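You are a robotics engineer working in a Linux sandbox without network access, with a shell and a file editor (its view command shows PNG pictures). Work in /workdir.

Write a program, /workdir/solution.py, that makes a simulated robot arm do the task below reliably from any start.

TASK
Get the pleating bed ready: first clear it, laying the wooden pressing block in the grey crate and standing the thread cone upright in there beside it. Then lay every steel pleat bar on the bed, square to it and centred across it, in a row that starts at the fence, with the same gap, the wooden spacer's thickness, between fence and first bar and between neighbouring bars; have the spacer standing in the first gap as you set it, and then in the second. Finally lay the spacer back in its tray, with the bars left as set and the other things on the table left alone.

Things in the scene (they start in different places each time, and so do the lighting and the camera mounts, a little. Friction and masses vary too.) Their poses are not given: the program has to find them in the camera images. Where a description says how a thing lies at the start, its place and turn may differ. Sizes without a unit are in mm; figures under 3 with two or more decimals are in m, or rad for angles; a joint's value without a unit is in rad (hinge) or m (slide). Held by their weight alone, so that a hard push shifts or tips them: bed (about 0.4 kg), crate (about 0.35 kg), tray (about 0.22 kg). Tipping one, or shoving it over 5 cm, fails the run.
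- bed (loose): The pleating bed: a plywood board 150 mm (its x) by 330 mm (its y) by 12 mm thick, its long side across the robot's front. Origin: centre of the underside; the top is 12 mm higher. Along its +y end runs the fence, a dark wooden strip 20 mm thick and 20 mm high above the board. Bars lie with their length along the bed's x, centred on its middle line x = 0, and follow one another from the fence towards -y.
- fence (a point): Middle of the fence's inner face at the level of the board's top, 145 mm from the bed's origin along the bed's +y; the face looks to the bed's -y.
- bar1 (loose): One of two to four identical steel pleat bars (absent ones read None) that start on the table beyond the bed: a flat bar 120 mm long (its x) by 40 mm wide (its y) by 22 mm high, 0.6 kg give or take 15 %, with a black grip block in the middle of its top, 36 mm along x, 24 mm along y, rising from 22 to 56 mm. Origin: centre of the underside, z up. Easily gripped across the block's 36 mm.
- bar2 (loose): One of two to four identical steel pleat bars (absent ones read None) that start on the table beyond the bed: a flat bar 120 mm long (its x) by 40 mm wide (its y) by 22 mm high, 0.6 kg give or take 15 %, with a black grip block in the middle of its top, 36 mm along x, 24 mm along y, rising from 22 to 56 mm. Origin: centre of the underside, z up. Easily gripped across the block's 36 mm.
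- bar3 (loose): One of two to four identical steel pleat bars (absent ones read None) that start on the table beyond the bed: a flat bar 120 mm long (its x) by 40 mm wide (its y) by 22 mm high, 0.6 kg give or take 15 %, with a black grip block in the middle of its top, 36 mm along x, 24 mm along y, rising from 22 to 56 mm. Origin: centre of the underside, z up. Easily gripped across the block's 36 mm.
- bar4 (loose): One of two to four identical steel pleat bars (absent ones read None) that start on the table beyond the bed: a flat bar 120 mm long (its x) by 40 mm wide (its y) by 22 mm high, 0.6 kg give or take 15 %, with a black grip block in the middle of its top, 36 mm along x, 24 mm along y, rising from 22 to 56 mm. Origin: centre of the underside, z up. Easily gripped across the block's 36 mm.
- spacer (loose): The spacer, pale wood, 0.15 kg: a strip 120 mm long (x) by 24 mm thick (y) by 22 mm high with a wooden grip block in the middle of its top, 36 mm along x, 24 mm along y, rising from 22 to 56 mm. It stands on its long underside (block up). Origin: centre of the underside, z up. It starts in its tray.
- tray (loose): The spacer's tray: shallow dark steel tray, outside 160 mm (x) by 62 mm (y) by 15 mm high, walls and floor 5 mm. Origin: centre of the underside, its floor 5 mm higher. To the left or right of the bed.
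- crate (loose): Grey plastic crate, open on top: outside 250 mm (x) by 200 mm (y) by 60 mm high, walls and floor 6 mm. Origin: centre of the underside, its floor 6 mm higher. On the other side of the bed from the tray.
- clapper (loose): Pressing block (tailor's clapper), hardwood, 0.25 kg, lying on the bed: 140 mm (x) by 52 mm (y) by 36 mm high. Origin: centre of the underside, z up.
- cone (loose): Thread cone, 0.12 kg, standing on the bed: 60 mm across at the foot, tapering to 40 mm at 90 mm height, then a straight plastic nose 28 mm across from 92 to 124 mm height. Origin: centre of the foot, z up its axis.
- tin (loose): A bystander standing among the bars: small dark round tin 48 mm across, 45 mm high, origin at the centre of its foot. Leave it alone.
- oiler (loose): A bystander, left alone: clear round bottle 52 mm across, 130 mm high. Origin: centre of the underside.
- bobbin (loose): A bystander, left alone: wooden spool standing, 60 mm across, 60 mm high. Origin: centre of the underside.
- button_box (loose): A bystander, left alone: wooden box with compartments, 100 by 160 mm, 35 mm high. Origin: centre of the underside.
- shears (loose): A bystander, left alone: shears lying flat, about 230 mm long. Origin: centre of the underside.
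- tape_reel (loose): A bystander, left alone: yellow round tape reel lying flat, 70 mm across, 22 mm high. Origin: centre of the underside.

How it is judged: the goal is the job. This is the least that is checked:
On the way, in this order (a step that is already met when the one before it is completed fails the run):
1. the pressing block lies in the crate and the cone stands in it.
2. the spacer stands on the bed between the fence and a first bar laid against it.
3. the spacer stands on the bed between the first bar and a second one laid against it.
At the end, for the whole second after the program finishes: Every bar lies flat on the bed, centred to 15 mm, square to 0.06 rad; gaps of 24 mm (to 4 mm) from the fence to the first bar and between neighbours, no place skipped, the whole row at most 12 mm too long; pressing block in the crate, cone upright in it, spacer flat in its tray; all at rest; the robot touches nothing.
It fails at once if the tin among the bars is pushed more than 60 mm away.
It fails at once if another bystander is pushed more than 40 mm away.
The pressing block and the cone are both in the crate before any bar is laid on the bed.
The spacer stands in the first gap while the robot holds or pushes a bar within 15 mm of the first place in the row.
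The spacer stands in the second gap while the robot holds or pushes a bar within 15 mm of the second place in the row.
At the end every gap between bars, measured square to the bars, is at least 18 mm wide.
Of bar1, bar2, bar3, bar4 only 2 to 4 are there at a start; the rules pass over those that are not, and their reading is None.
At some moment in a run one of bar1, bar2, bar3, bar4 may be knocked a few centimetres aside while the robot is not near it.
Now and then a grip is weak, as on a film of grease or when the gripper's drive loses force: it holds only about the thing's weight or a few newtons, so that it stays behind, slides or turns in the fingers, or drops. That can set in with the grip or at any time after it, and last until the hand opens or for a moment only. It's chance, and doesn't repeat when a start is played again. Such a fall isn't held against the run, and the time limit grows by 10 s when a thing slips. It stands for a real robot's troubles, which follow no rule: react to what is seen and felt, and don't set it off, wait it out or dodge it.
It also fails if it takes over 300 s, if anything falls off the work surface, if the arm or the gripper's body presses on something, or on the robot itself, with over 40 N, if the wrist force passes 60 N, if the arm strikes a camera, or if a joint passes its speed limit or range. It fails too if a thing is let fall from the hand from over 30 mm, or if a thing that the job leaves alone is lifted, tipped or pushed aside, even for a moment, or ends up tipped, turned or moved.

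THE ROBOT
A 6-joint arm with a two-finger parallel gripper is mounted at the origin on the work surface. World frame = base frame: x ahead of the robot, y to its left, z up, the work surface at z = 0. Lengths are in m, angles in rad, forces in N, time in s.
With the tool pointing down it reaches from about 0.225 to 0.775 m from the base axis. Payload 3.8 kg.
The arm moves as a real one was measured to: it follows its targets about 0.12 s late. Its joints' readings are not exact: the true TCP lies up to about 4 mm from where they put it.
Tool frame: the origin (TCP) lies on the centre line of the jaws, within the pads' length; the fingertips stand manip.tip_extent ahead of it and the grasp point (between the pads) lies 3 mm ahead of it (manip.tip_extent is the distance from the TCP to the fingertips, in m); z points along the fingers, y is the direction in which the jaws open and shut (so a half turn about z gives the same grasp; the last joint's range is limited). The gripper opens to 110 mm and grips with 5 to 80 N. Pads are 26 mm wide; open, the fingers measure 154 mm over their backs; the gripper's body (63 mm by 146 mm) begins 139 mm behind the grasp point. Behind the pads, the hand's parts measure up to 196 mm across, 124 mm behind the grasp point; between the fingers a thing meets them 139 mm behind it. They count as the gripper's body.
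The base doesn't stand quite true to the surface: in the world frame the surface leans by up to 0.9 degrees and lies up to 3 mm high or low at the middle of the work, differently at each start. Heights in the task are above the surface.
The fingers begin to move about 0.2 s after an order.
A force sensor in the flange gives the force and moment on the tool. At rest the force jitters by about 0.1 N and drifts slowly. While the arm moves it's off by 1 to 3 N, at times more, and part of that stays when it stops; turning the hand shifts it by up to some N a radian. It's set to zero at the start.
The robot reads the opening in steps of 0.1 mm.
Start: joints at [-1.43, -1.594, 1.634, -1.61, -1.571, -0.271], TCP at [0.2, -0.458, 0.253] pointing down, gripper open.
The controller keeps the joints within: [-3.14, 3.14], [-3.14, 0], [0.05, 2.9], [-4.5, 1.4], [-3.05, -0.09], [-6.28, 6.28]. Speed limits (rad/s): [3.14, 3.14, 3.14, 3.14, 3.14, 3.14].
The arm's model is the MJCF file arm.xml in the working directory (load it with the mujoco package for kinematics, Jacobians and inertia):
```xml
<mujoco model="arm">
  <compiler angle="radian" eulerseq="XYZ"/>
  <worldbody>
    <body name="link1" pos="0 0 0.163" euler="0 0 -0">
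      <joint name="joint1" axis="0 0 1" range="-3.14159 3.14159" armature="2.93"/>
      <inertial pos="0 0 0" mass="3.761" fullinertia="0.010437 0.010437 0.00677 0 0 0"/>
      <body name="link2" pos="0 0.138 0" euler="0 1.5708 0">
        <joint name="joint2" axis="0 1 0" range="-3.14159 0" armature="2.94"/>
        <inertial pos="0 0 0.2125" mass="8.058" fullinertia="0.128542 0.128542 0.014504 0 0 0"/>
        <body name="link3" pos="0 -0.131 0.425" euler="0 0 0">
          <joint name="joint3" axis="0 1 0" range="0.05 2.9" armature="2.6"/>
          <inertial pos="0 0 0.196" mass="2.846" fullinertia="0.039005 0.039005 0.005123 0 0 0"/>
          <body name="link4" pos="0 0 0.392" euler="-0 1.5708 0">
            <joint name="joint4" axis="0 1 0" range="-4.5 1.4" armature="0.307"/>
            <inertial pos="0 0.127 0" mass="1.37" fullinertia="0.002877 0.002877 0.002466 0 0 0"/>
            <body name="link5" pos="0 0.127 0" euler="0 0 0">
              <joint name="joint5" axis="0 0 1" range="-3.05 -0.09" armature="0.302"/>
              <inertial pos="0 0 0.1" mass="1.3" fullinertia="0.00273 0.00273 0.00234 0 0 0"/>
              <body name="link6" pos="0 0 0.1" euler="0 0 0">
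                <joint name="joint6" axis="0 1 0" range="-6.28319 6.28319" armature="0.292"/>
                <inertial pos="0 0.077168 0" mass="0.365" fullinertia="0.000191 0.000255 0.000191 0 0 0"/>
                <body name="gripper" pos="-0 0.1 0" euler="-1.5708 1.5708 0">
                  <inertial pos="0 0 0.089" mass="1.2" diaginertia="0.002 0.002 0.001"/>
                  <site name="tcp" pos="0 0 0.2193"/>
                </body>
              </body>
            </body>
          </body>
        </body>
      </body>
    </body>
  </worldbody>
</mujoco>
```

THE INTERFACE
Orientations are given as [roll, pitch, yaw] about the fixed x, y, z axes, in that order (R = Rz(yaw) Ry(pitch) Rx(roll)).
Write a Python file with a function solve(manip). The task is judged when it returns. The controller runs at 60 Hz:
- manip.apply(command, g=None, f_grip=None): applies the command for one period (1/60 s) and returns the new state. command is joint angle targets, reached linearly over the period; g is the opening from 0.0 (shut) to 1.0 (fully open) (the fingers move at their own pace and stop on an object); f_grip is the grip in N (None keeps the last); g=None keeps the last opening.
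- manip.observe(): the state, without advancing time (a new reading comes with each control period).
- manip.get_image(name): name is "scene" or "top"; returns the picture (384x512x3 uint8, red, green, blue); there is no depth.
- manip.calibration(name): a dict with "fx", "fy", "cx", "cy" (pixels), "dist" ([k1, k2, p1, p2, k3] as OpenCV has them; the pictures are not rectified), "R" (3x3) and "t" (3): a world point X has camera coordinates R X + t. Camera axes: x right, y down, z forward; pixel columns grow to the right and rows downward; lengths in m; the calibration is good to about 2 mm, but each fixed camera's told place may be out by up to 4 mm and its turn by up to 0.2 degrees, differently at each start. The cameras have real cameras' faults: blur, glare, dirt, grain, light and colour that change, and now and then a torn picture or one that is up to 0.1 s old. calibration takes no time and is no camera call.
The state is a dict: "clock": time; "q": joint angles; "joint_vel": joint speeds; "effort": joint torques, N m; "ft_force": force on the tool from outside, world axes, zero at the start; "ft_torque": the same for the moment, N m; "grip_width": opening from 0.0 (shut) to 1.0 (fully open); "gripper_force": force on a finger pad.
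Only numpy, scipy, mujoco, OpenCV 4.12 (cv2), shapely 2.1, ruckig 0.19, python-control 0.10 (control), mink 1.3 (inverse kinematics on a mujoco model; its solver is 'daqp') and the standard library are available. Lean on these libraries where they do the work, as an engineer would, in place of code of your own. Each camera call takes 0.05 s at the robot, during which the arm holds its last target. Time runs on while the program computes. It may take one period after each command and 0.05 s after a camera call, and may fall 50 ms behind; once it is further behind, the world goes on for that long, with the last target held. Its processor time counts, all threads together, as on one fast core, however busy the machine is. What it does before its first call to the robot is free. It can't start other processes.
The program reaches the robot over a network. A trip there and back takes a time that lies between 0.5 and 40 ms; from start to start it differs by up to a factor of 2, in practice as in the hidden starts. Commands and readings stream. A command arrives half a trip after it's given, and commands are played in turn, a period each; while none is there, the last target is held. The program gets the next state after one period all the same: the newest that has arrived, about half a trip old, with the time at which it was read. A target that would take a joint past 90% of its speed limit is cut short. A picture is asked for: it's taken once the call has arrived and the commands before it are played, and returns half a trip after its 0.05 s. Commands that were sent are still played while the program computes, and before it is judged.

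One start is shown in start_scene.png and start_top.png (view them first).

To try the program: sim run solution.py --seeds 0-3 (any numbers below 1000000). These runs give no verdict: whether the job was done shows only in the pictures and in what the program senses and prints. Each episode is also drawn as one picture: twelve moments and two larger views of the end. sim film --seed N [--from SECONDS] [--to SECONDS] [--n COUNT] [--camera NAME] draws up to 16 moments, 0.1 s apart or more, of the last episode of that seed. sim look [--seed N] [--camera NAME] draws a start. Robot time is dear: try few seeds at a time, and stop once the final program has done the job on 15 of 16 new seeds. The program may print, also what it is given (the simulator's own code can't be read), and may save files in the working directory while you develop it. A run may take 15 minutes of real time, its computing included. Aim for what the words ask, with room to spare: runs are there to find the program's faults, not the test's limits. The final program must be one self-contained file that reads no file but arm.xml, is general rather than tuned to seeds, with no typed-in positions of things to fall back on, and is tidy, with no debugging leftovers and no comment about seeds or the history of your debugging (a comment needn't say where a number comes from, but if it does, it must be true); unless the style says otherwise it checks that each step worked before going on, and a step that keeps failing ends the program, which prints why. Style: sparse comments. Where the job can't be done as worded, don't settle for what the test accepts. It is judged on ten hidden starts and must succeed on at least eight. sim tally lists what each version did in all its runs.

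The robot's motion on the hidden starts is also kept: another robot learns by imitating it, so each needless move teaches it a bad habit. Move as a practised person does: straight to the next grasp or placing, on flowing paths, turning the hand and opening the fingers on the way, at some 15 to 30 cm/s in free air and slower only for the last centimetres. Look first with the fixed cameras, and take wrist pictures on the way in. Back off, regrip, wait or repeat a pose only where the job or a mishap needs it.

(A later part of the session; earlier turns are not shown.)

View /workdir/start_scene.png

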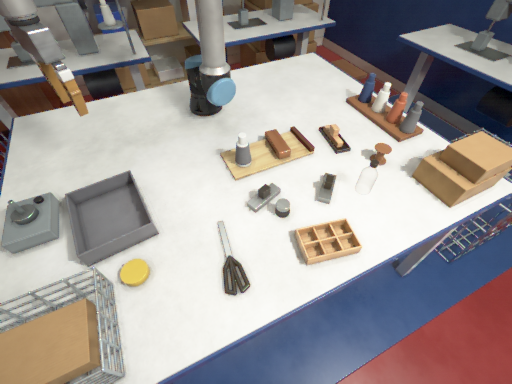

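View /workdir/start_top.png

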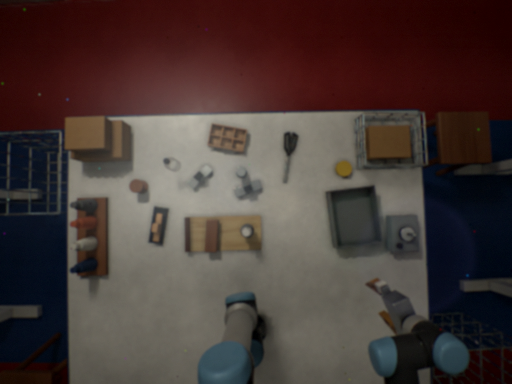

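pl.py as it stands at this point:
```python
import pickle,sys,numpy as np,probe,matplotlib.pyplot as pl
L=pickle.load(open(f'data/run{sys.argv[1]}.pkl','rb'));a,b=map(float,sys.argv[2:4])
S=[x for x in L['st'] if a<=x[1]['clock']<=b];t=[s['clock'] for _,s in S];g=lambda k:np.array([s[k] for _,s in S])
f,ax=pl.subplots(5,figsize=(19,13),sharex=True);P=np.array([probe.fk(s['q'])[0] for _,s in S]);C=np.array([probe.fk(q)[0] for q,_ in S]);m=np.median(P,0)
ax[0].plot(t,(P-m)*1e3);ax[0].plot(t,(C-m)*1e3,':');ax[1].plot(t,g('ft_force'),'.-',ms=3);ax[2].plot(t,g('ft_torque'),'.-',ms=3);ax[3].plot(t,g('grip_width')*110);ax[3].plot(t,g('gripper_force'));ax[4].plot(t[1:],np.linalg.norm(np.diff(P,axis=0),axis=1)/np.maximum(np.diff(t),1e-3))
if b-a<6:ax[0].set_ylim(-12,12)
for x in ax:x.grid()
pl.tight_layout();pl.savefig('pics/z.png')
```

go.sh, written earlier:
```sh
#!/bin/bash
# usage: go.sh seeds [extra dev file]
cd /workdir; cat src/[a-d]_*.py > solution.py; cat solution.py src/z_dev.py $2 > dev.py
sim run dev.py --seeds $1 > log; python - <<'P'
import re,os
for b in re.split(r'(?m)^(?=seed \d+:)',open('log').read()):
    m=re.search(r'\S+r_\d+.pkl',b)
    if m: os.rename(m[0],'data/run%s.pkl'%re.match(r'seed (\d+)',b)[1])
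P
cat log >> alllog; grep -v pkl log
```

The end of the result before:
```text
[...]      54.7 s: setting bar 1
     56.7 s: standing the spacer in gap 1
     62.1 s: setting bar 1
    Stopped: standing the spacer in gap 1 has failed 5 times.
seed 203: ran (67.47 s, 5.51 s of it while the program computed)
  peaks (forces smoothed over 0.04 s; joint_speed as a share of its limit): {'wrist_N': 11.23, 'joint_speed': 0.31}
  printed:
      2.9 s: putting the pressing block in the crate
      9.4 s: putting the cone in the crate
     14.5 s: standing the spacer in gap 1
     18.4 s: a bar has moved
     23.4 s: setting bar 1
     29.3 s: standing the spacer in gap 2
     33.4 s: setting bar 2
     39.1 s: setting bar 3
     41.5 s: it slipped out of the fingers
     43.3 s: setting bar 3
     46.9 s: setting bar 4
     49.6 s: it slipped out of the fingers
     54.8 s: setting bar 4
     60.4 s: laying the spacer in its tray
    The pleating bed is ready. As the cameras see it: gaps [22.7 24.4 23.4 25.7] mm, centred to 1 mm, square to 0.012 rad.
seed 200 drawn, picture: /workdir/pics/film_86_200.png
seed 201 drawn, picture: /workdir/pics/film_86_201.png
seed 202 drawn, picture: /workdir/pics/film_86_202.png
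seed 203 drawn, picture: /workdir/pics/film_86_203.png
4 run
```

```bash
cd /workdir && sim film --seed 202 --from 34.5 --to 49 --n 4 --camera scene; ls -t pics/part* | head -1 | xargs -I{} cp {} pics/z.png
```

View /workdir/pics/z.png

View /workdir/pics/film_86_202.png

```text
picture: /workdir/pics/part_5_202.png
```

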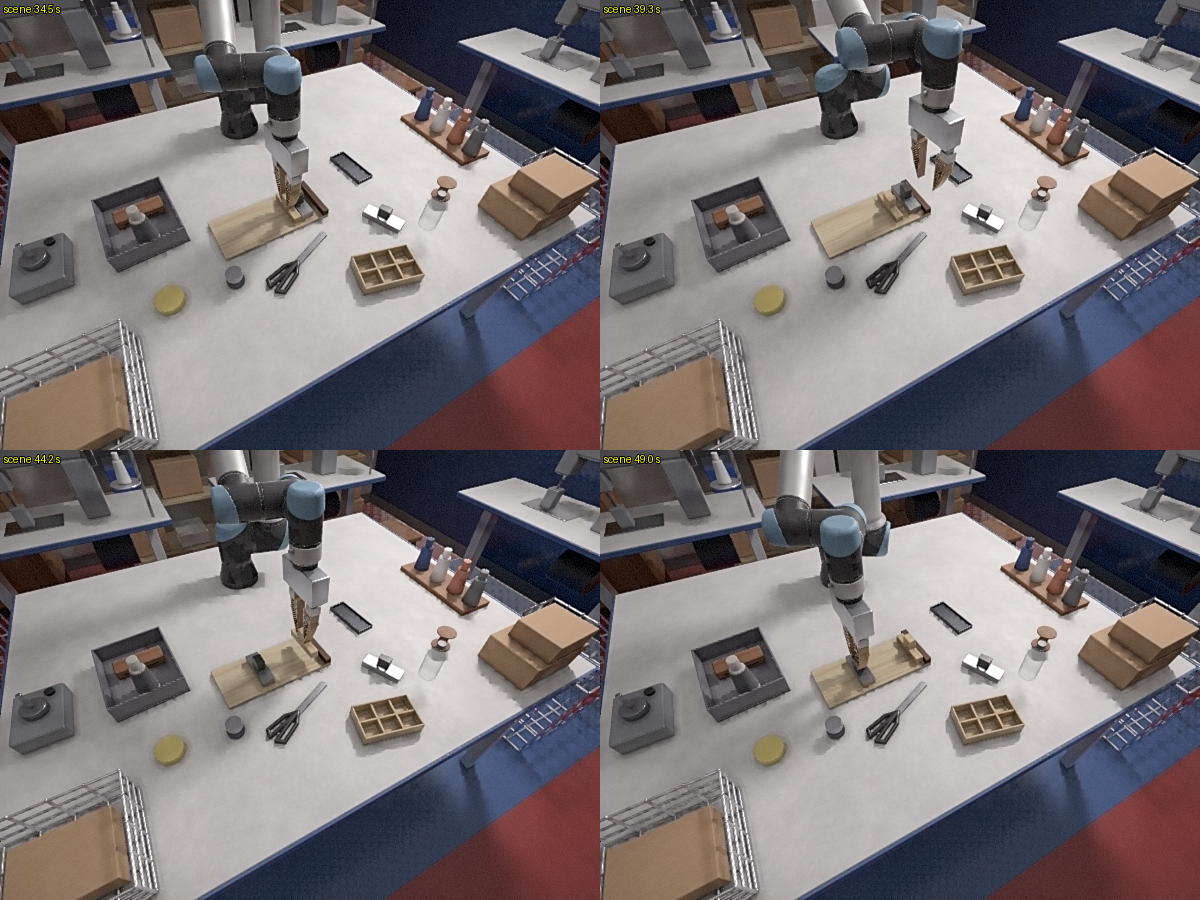

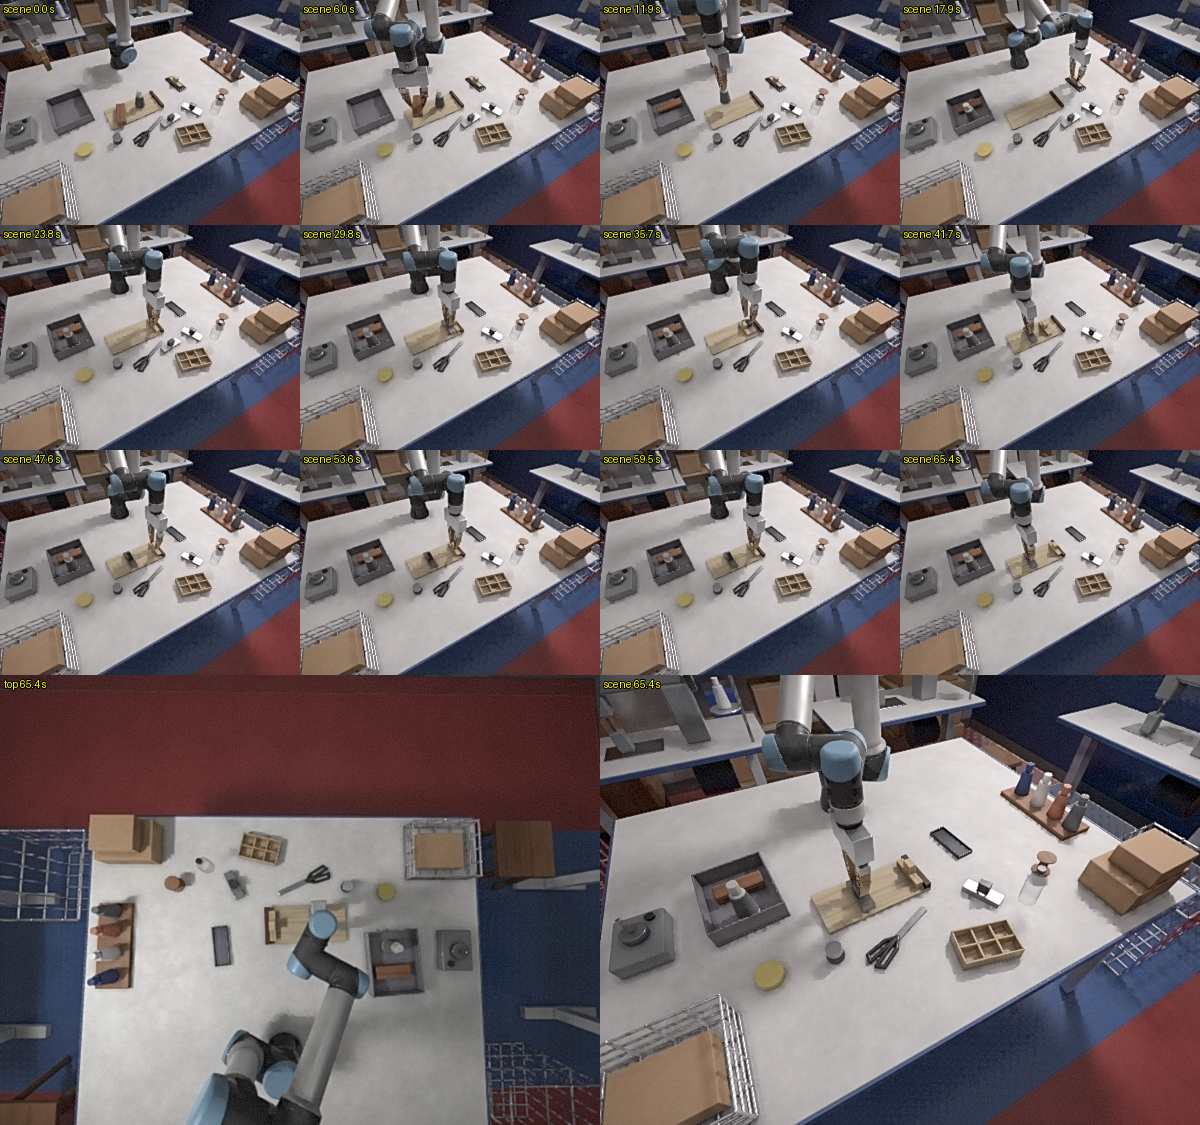

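```bash
cd /workdir && ./go.sh 202; cat rp.py t11.py
```

```text
seed 202: ran (85.6 s, 4.76 s of it while the program computed)
  peaks (forces smoothed over 0.04 s; joint_speed as a share of its limit): {'wrist_N': 12.29, 'joint_speed': 0.6}
  printed:
      3.0 s: putting the pressing block in the crate
      8.7 s: putting the cone in the crate
          hand [ 1.69 -1.17  0.03]
          pres3[4.1 7.7 0.2]
          touch dz -2.8
     14.6 s: standing the spacer in gap 1
          cone4[1.8 4.  0. ]
          felt True 5.1
     22.1 s: setting bar 1
          felt True 7.3
     27.8 s: standing the spacer in gap 2
          seek bar 1369 now 0.26 found 0.25 [-0.91  0.66 -0.  ] tilt 0.00
          felt True 6.3
     32.2 s: setting bar 2
          felt True 6.6
     38.5 s: laying the spacer in its tray
          touch dz 2.7
          seek bar 1369 now 0.00 found 0.30 [-7.43 28.96 -0.  ] tilt 0.00
     42.4 s: a bar has moved
          bed0[-0.6  4.9 -0.2] bar6[-7.3 28.8 -1.6]
     42.9 s: moving a bar out of the way
          spac9[-2.2 -0.4 -0.4]
     47.1 s: standing the spacer in gap 1
          felt True 7.0
     53.7 s: setting bar 1
          felt True 7.1
     58.8 s: laying the spacer in its tray
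          seek bar 1369 now 0.27 found 0.27 [-0.97  1.65  0.  ] tilt 0.00
     62.5 s: moving a bar out of the way
     66.3 s: standing the spacer in gap 2
     69.8 s: it slid in the fingers
          touch dz 2.5
          felt True 2.4
     74.4 s: setting bar 2
          felt True 5.9
     78.6 s: laying the spacer in its tray
    The pleating bed is ready. As the cameras see it: gaps [22.7 23.8] mm, centred to 1 mm, square to 0.010 rad.
      fence 145.0
      END scene gaps [23.05 24.39] x [-1.41 -1.89] yaw% [-0.81 -0.54] bed [0.11 0.72] -0.000
      END top gaps [21.52 24.7 ] x [-1.51 -2.1 ] yaw% [-2.41 -1.17] bed [ 1.18 -0.4 ] -0.000
seed 202 drawn, picture: /workdir/pics/film_87_202.png
1 run
import pickle,sys,time
import solution as S
from solution import *
np.set_printoptions(precision=2,suppress=True,linewidth=220)
SH={'bed':BED,'crate':CRATE,'tray':TRAY,'pressing block':CLAPPER,'cone':CONE,'bar':BAR,'spacer':SPACER,'tin':TIN,'oiler':OILER}
def looks(s):
    L=pickle.load(open(f'data/run{s}.pkl','rb'))
    for l in L['looks'][1:]:
        a=Arm(type('M',(),{'observe':lambda _:l['st'],'tip_extent':.022})());a.q=l['q'];a.table=l['table'];a.stretch=l.get('stretch',0)
        C=[Camera(n,L['cal'][n],w,b) for n,w,b in(('scene',1,.7),('top',.5,1.1))]
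        for c,T in zip(C,l['cam']):c.T=T
        yield l['t'],a,[View(c,f,a.body()) for c,f in zip(C,l['fr'])],[Thing(n,SH[n],T) for n,T in l['things']]
def crop(v,p,things,k=5,h=38,txt='',hand=True):
    x0,y0=np.clip(np.rint(v.camera.project(p)).astype(int)-h,0,(511-2*h,383-2*h))
    im=cv2.resize(np.clip(v.balanced*200,0,255).astype(np.uint8)[y0:y0+2*h,x0:x0+2*h],None,fx=k,fy=k,interpolation=cv2.INTER_CUBIC)
    v2=View(v.camera,v.frames)
    for t in things+v.robot[:3]*hand:
        q=(v.edges(t,[o for o in things if o is not t]) if t in things else v2.edges(t,[o for o in v.robot[:3] if o is not t]))[0]
        for u in (v.camera.project(q)-(x0,y0)+.5)*k-.5: cv2.circle(im,tuple(np.rint(u).astype(int)),1,(0,255,0) if t in things else (0,80,255),-1)
    cv2.putText(im,txt,(3,16),0,.6,(255,0,0),2);return im[...,::-1]
def sheet(I,n=5):
    I=I+[I[0]*0]*(-len(I)%n);cv2.imwrite('pics/z.png',np.vstack([np.hstack(I[i:i+n]) for i in range(0,len(I),n)]))
if __name__=='__main__':
    a0,b0=map(float,sys.argv[2:4]);wide=len(sys.argv)>4
    sheet([crop(V[0],T[0].centre if wide else a.tool[:3,3],T,*((3,105) if wide else (5,38)),txt='%.1f'%t) for t,a,V,T in looks(sys.argv[1]) if a0<=t<=b0][:9 if wide else 20],3 if wide else 5)
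from rp import *
s=sys.argv[1];a0,b0=map(float,sys.argv[2:4]);I=[];B=None
for t,a,V,T in looks(s):
    B=T[0].T if B is None else B
    if a0<t<b0:
        o='%.1f tool'%t+str((relative(B,a.tool)[:2,3]*1e3).round(1))
        for i,th in enumerate(T):
            if i==0 or (th.shape in(BAR,SPACER) and th.T[2,3]>.009):
                O=[x for x in T if x is not th];f=lambda u:'%.1f,%.1f'%tuple(relative(B,u.T)[:2,3]*1e3)
                o+=' |%s%d %s '%(th.name[:3],i,f(th))+' '.join(v.camera.name[0].upper()+' '+f(refine(th,[v],O))+'/'+f(polish(th,[v],O)) for v in V if v.exposure(th)>.8)
        print(o);I.append(crop(V[0],transform(B,np.array([0,.07,.02])),T,7,34,'%.1f'%t))
sheet(I[:12],4)
```

```bash
cd /workdir && OMP_NUM_THREADS=1 python t11.py 202 20 86 >/tmp/o; cat /tmp/o; OMP_NUM_THREADS=1 python t11.py 202 38 71 >/dev/null; cp pics/z.png pics/z2.png;  OMP_NUM_THREADS=1 python pl.py 202 67 75
```

View /workdir/pics/z2.png

View /workdir/pics/z.png

```text
21.7 tool[ -0.  132.3] |bed0 -0.1,0.9 S -0.0,0.1/1.3,1.3 |spa9 0.2,133.9 
23.8 tool[177.2 138.3] |bed0 0.1,0.5 S -0.4,4.3/0.7,1.6 |spa9 0.2,133.9 S 0.1,134.1/0.9,133.8
27.5 tool[ -0.6 102.9] |bed0 0.1,0.5 S -0.1,0.8/1.0,1.2 |bar6 0.1,101.5  |spa9 0.3,134.2 
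28.8 tool[  0.3 134.2] |bed0 0.1,0.5 S -0.1,0.6/1.0,0.8 |bar6 0.1,101.5 S -1.0,103.0/-0.1,101.7 |spa9 0.3,134.2 
31.9 tool[-0.1 69.8] |bed0 0.1,0.5 S -0.2,0.5/1.1,0.5 |bar6 0.1,101.5  |spa9 0.1,69.5 
34.1 tool[170.5 295.3] |bed0 0.1,0.5 S -0.4,2.2/0.5,0.8 |bar6 0.1,101.5 S -1.7,101.4/-0.1,102.0 T 0.5,104.0/1.6,101.2 |spa9 0.1,69.5 S -0.1,70.3/0.2,70.4 T -0.9,70.7/0.4,74.2
38.2 tool[-0.7 39.4] |bed0 0.1,0.5 S -0.2,0.8/1.1,0.4 |bar5 0.1,38.4  |bar6 -1.1,102.4  |spa9 -0.1,70.4 
39.5 tool[-0.1 70.4] |bed0 0.1,0.5 S -0.1,0.6/1.1,0.4 |bar5 0.1,38.4 S 0.1,38.8/0.6,38.5 |bar6 -1.1,102.4  |spa9 -0.1,70.4 
42.1 tool[-74.9 355.5] |bed0 0.1,0.5 S -0.6,5.0/0.5,4.4 T 0.6,5.4/-0.2,3.3 |bar5 0.2,38.9 S -0.6,39.6/-0.6,40.0 T -0.1,40.0/-0.2,40.0 |bar6 -1.1,102.4 S -2.7,101.0/-1.3,101.9 T -5.2,109.6/-1.9,106.5
44.6 tool[ -7.2 131.4] |bed0 -0.3,5.5 S -0.6,6.0/1.2,5.7 |bar5 -0.2,39.3 S 0.1,39.0/-0.2,39.1 T -0.4,39.6/-0.5,39.1 |bar6 -7.2,131.4 
46.8 tool[ -0.8 -64.4] |bed0 -0.3,5.5 S -0.7,6.5/1.2,4.0 |bar5 -0.2,39.2 S -0.7,39.2/0.3,38.8 T -0.6,39.6/-0.2,38.0 |bar6 -0.8,-64.3 
49.5 tool[-77.  355.1] |bed0 -0.3,5.5 S -0.5,5.8/0.8,6.0 T 0.8,5.3/0.2,6.4 |bar5 -0.4,39.3 S -1.3,39.8/-0.6,40.0 T -0.6,39.8/-0.1,40.7 |bar6 -0.8,-64.3 S 0.1,-64.0/0.2,-63.5 T -0.1,-64.3/-0.2,-63.7
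53.4 tool[ -0.3 139.3] |bed0 -0.3,5.5 S -0.6,5.7/1.5,5.0 |bar5 -0.8,39.5 S -0.5,39.3/-0.2,39.2 T -0.7,39.0/-1.1,39.5 |bar6 0.1,-63.9 S 0.7,-64.0/0.8,-64.4 T 0.8,-63.5/0.5,-64.2 |spa9 -0.0,138.5 
55.3 tool[  0.4 -63.9] |bed0 -0.3,5.5 S -0.7,5.6/1.2,4.4 |bar5 -0.7,39.4 S -0.7,39.3/0.2,38.7 T -1.2,39.8/-0.4,38.6 |bar6 0.4,-63.9  |spa9 -0.0,138.5 S -1.1,139.5/-0.3,139.1 T -0.3,140.8/-0.5,142.0
58.5 tool[ -0.9 107.6] |bed0 -0.3,5.5 S -0.5,5.3/1.1,6.0 |bar5 -0.8,39.4 S -0.8,39.6/-0.1,39.5 T -0.5,40.0/-0.7,40.0 |bar6 -0.1,106.5  |spa9 -1.0,139.8 
59.8 tool[ -1.  139.8] |bed0 -0.3,5.5 S -0.6,5.6/0.9,6.7 |bar5 -0.8,39.5 S -0.7,38.8/0.0,39.6 T -1.4,39.4/-0.7,39.6 |bar6 -0.1,106.5 S -1.4,108.5/-0.0,107.4 |spa9 -1.0,139.8 
62.2 tool[-74.9 355.7] |bed0 -0.3,5.5 S -0.6,5.9/0.2,7.1 T 0.9,5.1/0.3,6.4 |bar5 -0.9,39.3 S -0.8,39.5/-0.7,40.0 T -0.4,39.9/0.5,40.0 |bar6 -0.1,106.5 S -1.3,106.9/-1.3,106.8 T -1.6,108.8/-0.5,108.6
64.6 tool[-0.8 39.4] |bed0 -0.3,5.5 S -0.7,5.8/0.5,6.4 |bar5 -0.8,39.4  |bar6 -1.4,107.2 
66.0 tool[ -0.8 -24.3] |bed0 -0.3,5.5 S -0.7,6.1/0.3,4.9 |bar5 -0.8,-24.3  |bar6 -1.4,107.2 S -2.0,108.3/-0.3,106.4 T -0.3,108.1/0.1,107.2
68.6 tool[-75.3 355.4] |bed0 -0.3,5.5 S -0.5,6.2/0.4,6.6 T 1.2,4.8/0.1,5.7 |bar5 -0.8,-24.3 S 0.1,-24.0/-0.0,-23.9 T 1.0,-23.9/-0.6,-24.4 |bar6 -1.5,107.5 S -1.7,107.1/-1.7,107.6 T -1.4,108.7/-0.7,108.5
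74.2 tool[-0.4 71.7] |bed0 -0.3,5.5 S -0.6,5.9/1.1,5.0 |bar5 0.3,-23.9 S -0.2,-23.9/0.1,-24.4 T -0.8,-24.5/-1.4,-25.1 |bar6 -1.6,107.5  |spa9 -0.2,75.5 
75.7 tool[ -0. -24.] |bed0 -0.3,5.5 S -0.6,6.3/0.5,5.6 |bar5 -0.0,-24.0  |bar6 -1.6,107.5 S -1.9,107.4/0.3,105.8 T 0.4,109.2/0.4,107.8 |spa9 -0.2,75.5 S -0.4,75.6/1.2,75.3 T -1.3,75.1/0.1,78.3
78.4 tool[-1.1 43.2] |bed0 -0.3,5.5 S -0.7,6.1/0.7,5.9 |bar5 -0.2,43.7  |bar6 -1.6,107.7  |spa9 -0.2,75.4 
79.6 tool[-0.2 75.4] |bed0 -0.3,5.5 S -0.6,5.5/0.9,5.7 |bar5 -0.2,43.7 S -1.5,44.4/-0.7,44.8 |bar6 -1.6,107.7  |spa9 -0.2,75.4 
82.2 tool[-74.9 355.7] |bed0 -0.3,5.5 S -0.4,5.9/0.0,6.8 T 1.0,5.1/0.2,6.3 |bar5 -1.3,44.5 S -1.7,43.7/-1.2,44.1 T -1.1,42.9/-0.6,44.3 |bar6 -1.6,107.7 S -1.7,107.2/-0.9,106.8 T -0.7,108.6/-0.0,109.0
83.2 tool[-74.9 355.7] |bed0 -0.3,5.5 S -0.2,6.0/0.5,6.6 T 1.0,4.8/0.6,5.2 |bar5 -1.5,44.1 S -1.7,43.8/-1.4,44.1 T -1.0,43.6/-0.3,44.0 |bar6 -1.5,107.7 S -1.3,107.3/-1.3,108.5 T -1.2,108.1/-0.5,108.6
83.2 tool[-74.9 355.7] |bed0 -0.3,5.5 S -0.3,6.0/0.6,6.5 T 1.0,4.9/0.5,5.4 |bar5 -1.5,43.9 S -2.0,43.7/-1.6,43.8 T -1.1,43.7/-1.0,44.2 |bar6 -1.5,107.7 S -1.3,107.5/-1.0,108.5 T -0.6,108.5/-0.2,108.2
```

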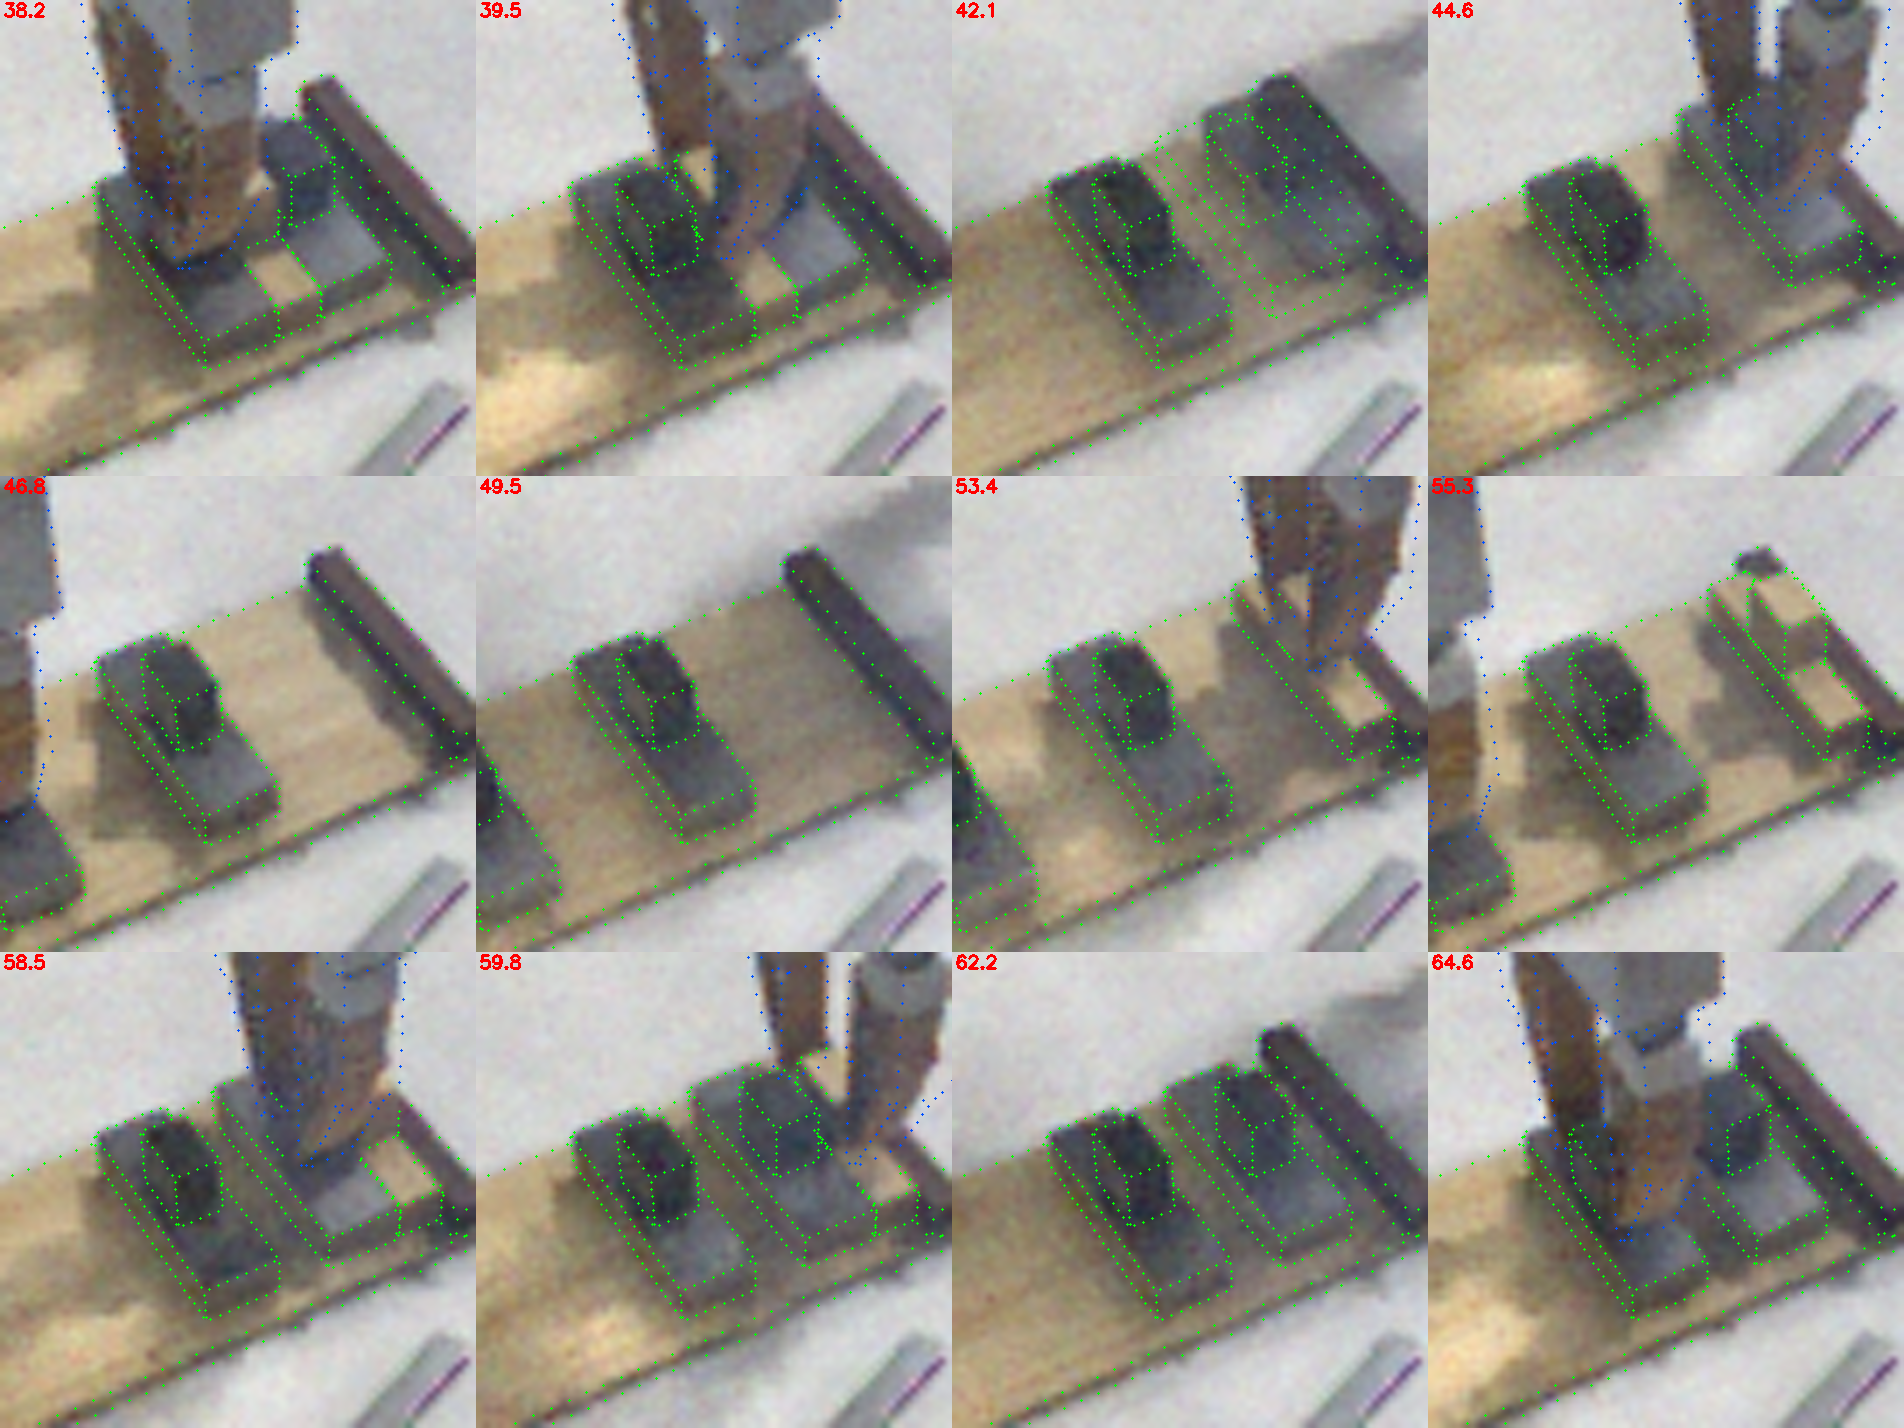

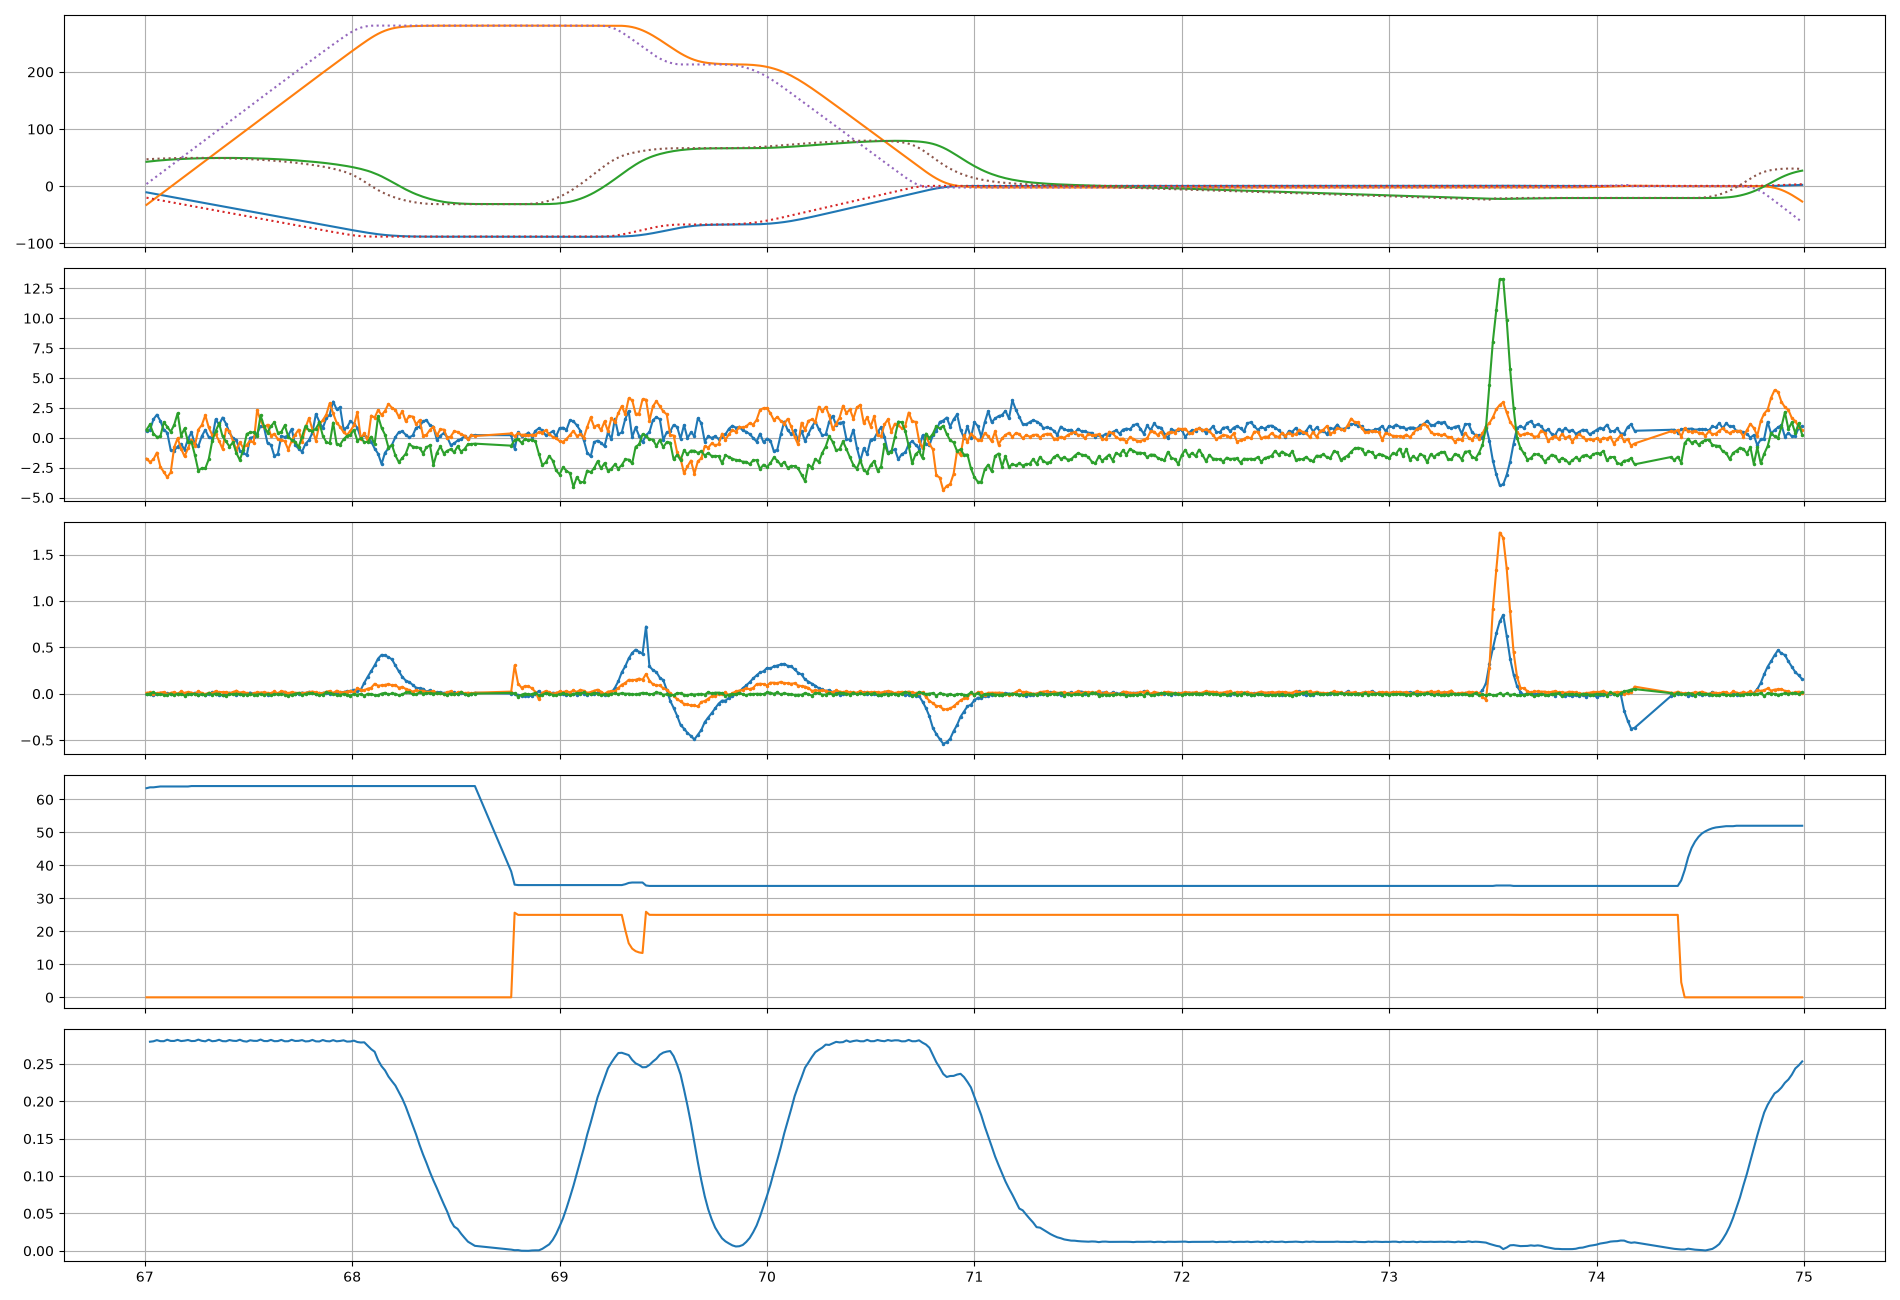

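```bash
cd /workdir && cat > t20.py <<'E'
from rp import *
from multiprocessing import Pool
def f(s):
    Ls=[l for l in looks(s) if l[0]>(46 if s==202 else 36 if s in(108,109) else 22)];ref=Ls[-1][3][0].T;rng=np.random.default_rng(s);R=[]
    for t,a,V,T in Ls:
        bed=T[0].at(ref);O=T[1:];d=rng.choice([-1,1])*rng.uniform(.004,.01);b=bed.at(ref@flat(rng.normal()*.002,d,0,rng.normal()*.01))
        e=lambda u:relative(ref,u.T)[1,3]*1e3;[v.edge_map.any() and v.look_map for v in V]
        t0=time.process_time();s1=settle(b,V,O);t1=time.process_time();sn=snap(b,V,O);t2=time.process_time();s2=settle(sn,V,O);s0=settle(bed,V,O)
        R.append((s,t,max(v.exposure(bed) for v in V),d*1e3,e(s0),e(s1),e(sn),e(s2),scores(s1,V,O)[0]/scores(b,V,O)[0],t1-t0,t2-t1,relative(ref,s2.T)[0,3]*1e3,100*yaw_of(relative(ref,s2.T))))
    return R
R=np.vstack(Pool(4).map(f,[202,20,100,101,102,103,108,109,22,29,37,0]))
for n,i in(('at truth',4),('settle',5),('snap',6),('snap+settle',7),('x',11),('yaw%',12)):print(n,np.percentile(abs(R[:,i]),[50,90,97,100]))
print(len(R),'ratio<1.05',(R[:,8]<1.05).mean(),'exposure<.7',(R[:,2]<.7).mean(),'time',R[:,9:11].mean(0))
print(R[abs(R[:,7])>1.8])
E
OMP_NUM_THREADS=1 OPENBLAS_NUM_THREADS=1 python t20.py
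```

```text
at truth [0.43 1.86 2.58 2.99]
settle [0.56 2.32 3.46 9.32]
snap [0.48 2.29 4.34 6.82]
snap+settle [0.45 1.9  2.73 2.94]
x [0.16 0.54 0.91 1.35]
yaw% [0.16 0.5  0.64 0.79]
181 ratio<1.05 0.04419889502762431 exposure<.7 0.027624309392265192 time [0.37 0.03]
[[22.   25.12  0.86  5.2  -1.9  -1.96  0.97 -1.9   1.49  0.31  0.03 -0.15  0.28]
 [22.   29.33  0.91 -4.31 -2.03 -1.9   0.4  -1.91  1.05  0.31  0.03 -0.17  0.37]
 [22.   31.42  0.7   4.3  -1.85 -1.73  0.23 -1.86  1.72  0.29  0.03 -0.21  0.11]
 [22.   35.35  0.95 -8.78 -2.04 -2.5  -0.17 -2.02  1.32  0.36  0.04 -0.01  0.4 ]
 [22.   37.39  1.   -6.21 -1.9  -2.59 -5.16 -2.21  0.98  0.33  0.03 -0.19  0.45]
 [22.   40.33  0.96 -4.4  -1.98 -1.94 -0.09 -1.99  1.04  0.45  0.03 -0.08  0.36]
 [22.   45.88  0.97  7.39 -2.18  0.29  0.15 -2.17  2.65  0.48  0.03 -0.05  0.37]
 [22.   47.61  0.88  4.66 -2.99 -0.18  0.81 -2.94  1.25  0.45  0.03 -0.19  0.65]
 [22.   50.26  1.   -6.52 -2.58 -2.74 -0.15 -2.79  1.07  0.54  0.03 -0.1   0.13]
 [22.   51.27  1.    7.31 -2.55  0.53  0.39 -2.74  2.29  0.55  0.03 -0.12  0.1 ]
 [22.   51.27  1.   -8.29 -2.57 -3.06 -5.3  -2.73  1.21  0.6   0.03 -0.12  0.09]
 [29.   26.47  0.85 -4.78 -2.01 -2.09 -6.11 -2.45  1.03  0.28  0.03  0.13  0.22]
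 [29.   27.8   0.82 -4.14 -0.75 -0.93 -6.82 -2.06  0.88  0.27  0.03  0.15  0.16]
 [29.   30.52  0.9  -7.71 -2.74 -3.46  1.   -2.75  1.32  0.27  0.03 -0.    0.13]
 [29.   32.41  1.    5.12 -2.28 -1.7   1.11 -2.21  1.13  0.3   0.03  0.32 -0.08]
 [29.   35.94  0.95  4.17 -2.78 -2.67  0.9  -2.78  0.96  0.3   0.03  0.15 -0.07]
 [29.   37.21  0.86 -6.96 -2.85 -3.93  1.17 -2.89  1.01  0.28  0.03  0.07  0.07]
 [29.   39.84  1.   -9.83 -2.58 -3.63  0.01 -2.58  1.73  0.35  0.02  0.1  -0.1 ]
 [29.   40.84  1.    5.61 -2.52 -2.32  0.78 -2.55  1.36  0.39  0.02  0.09 -0.11]
 [29.   40.84  1.   -8.4  -2.61 -3.28  0.78 -2.57  1.3   0.36  0.02  0.09 -0.12]]
```

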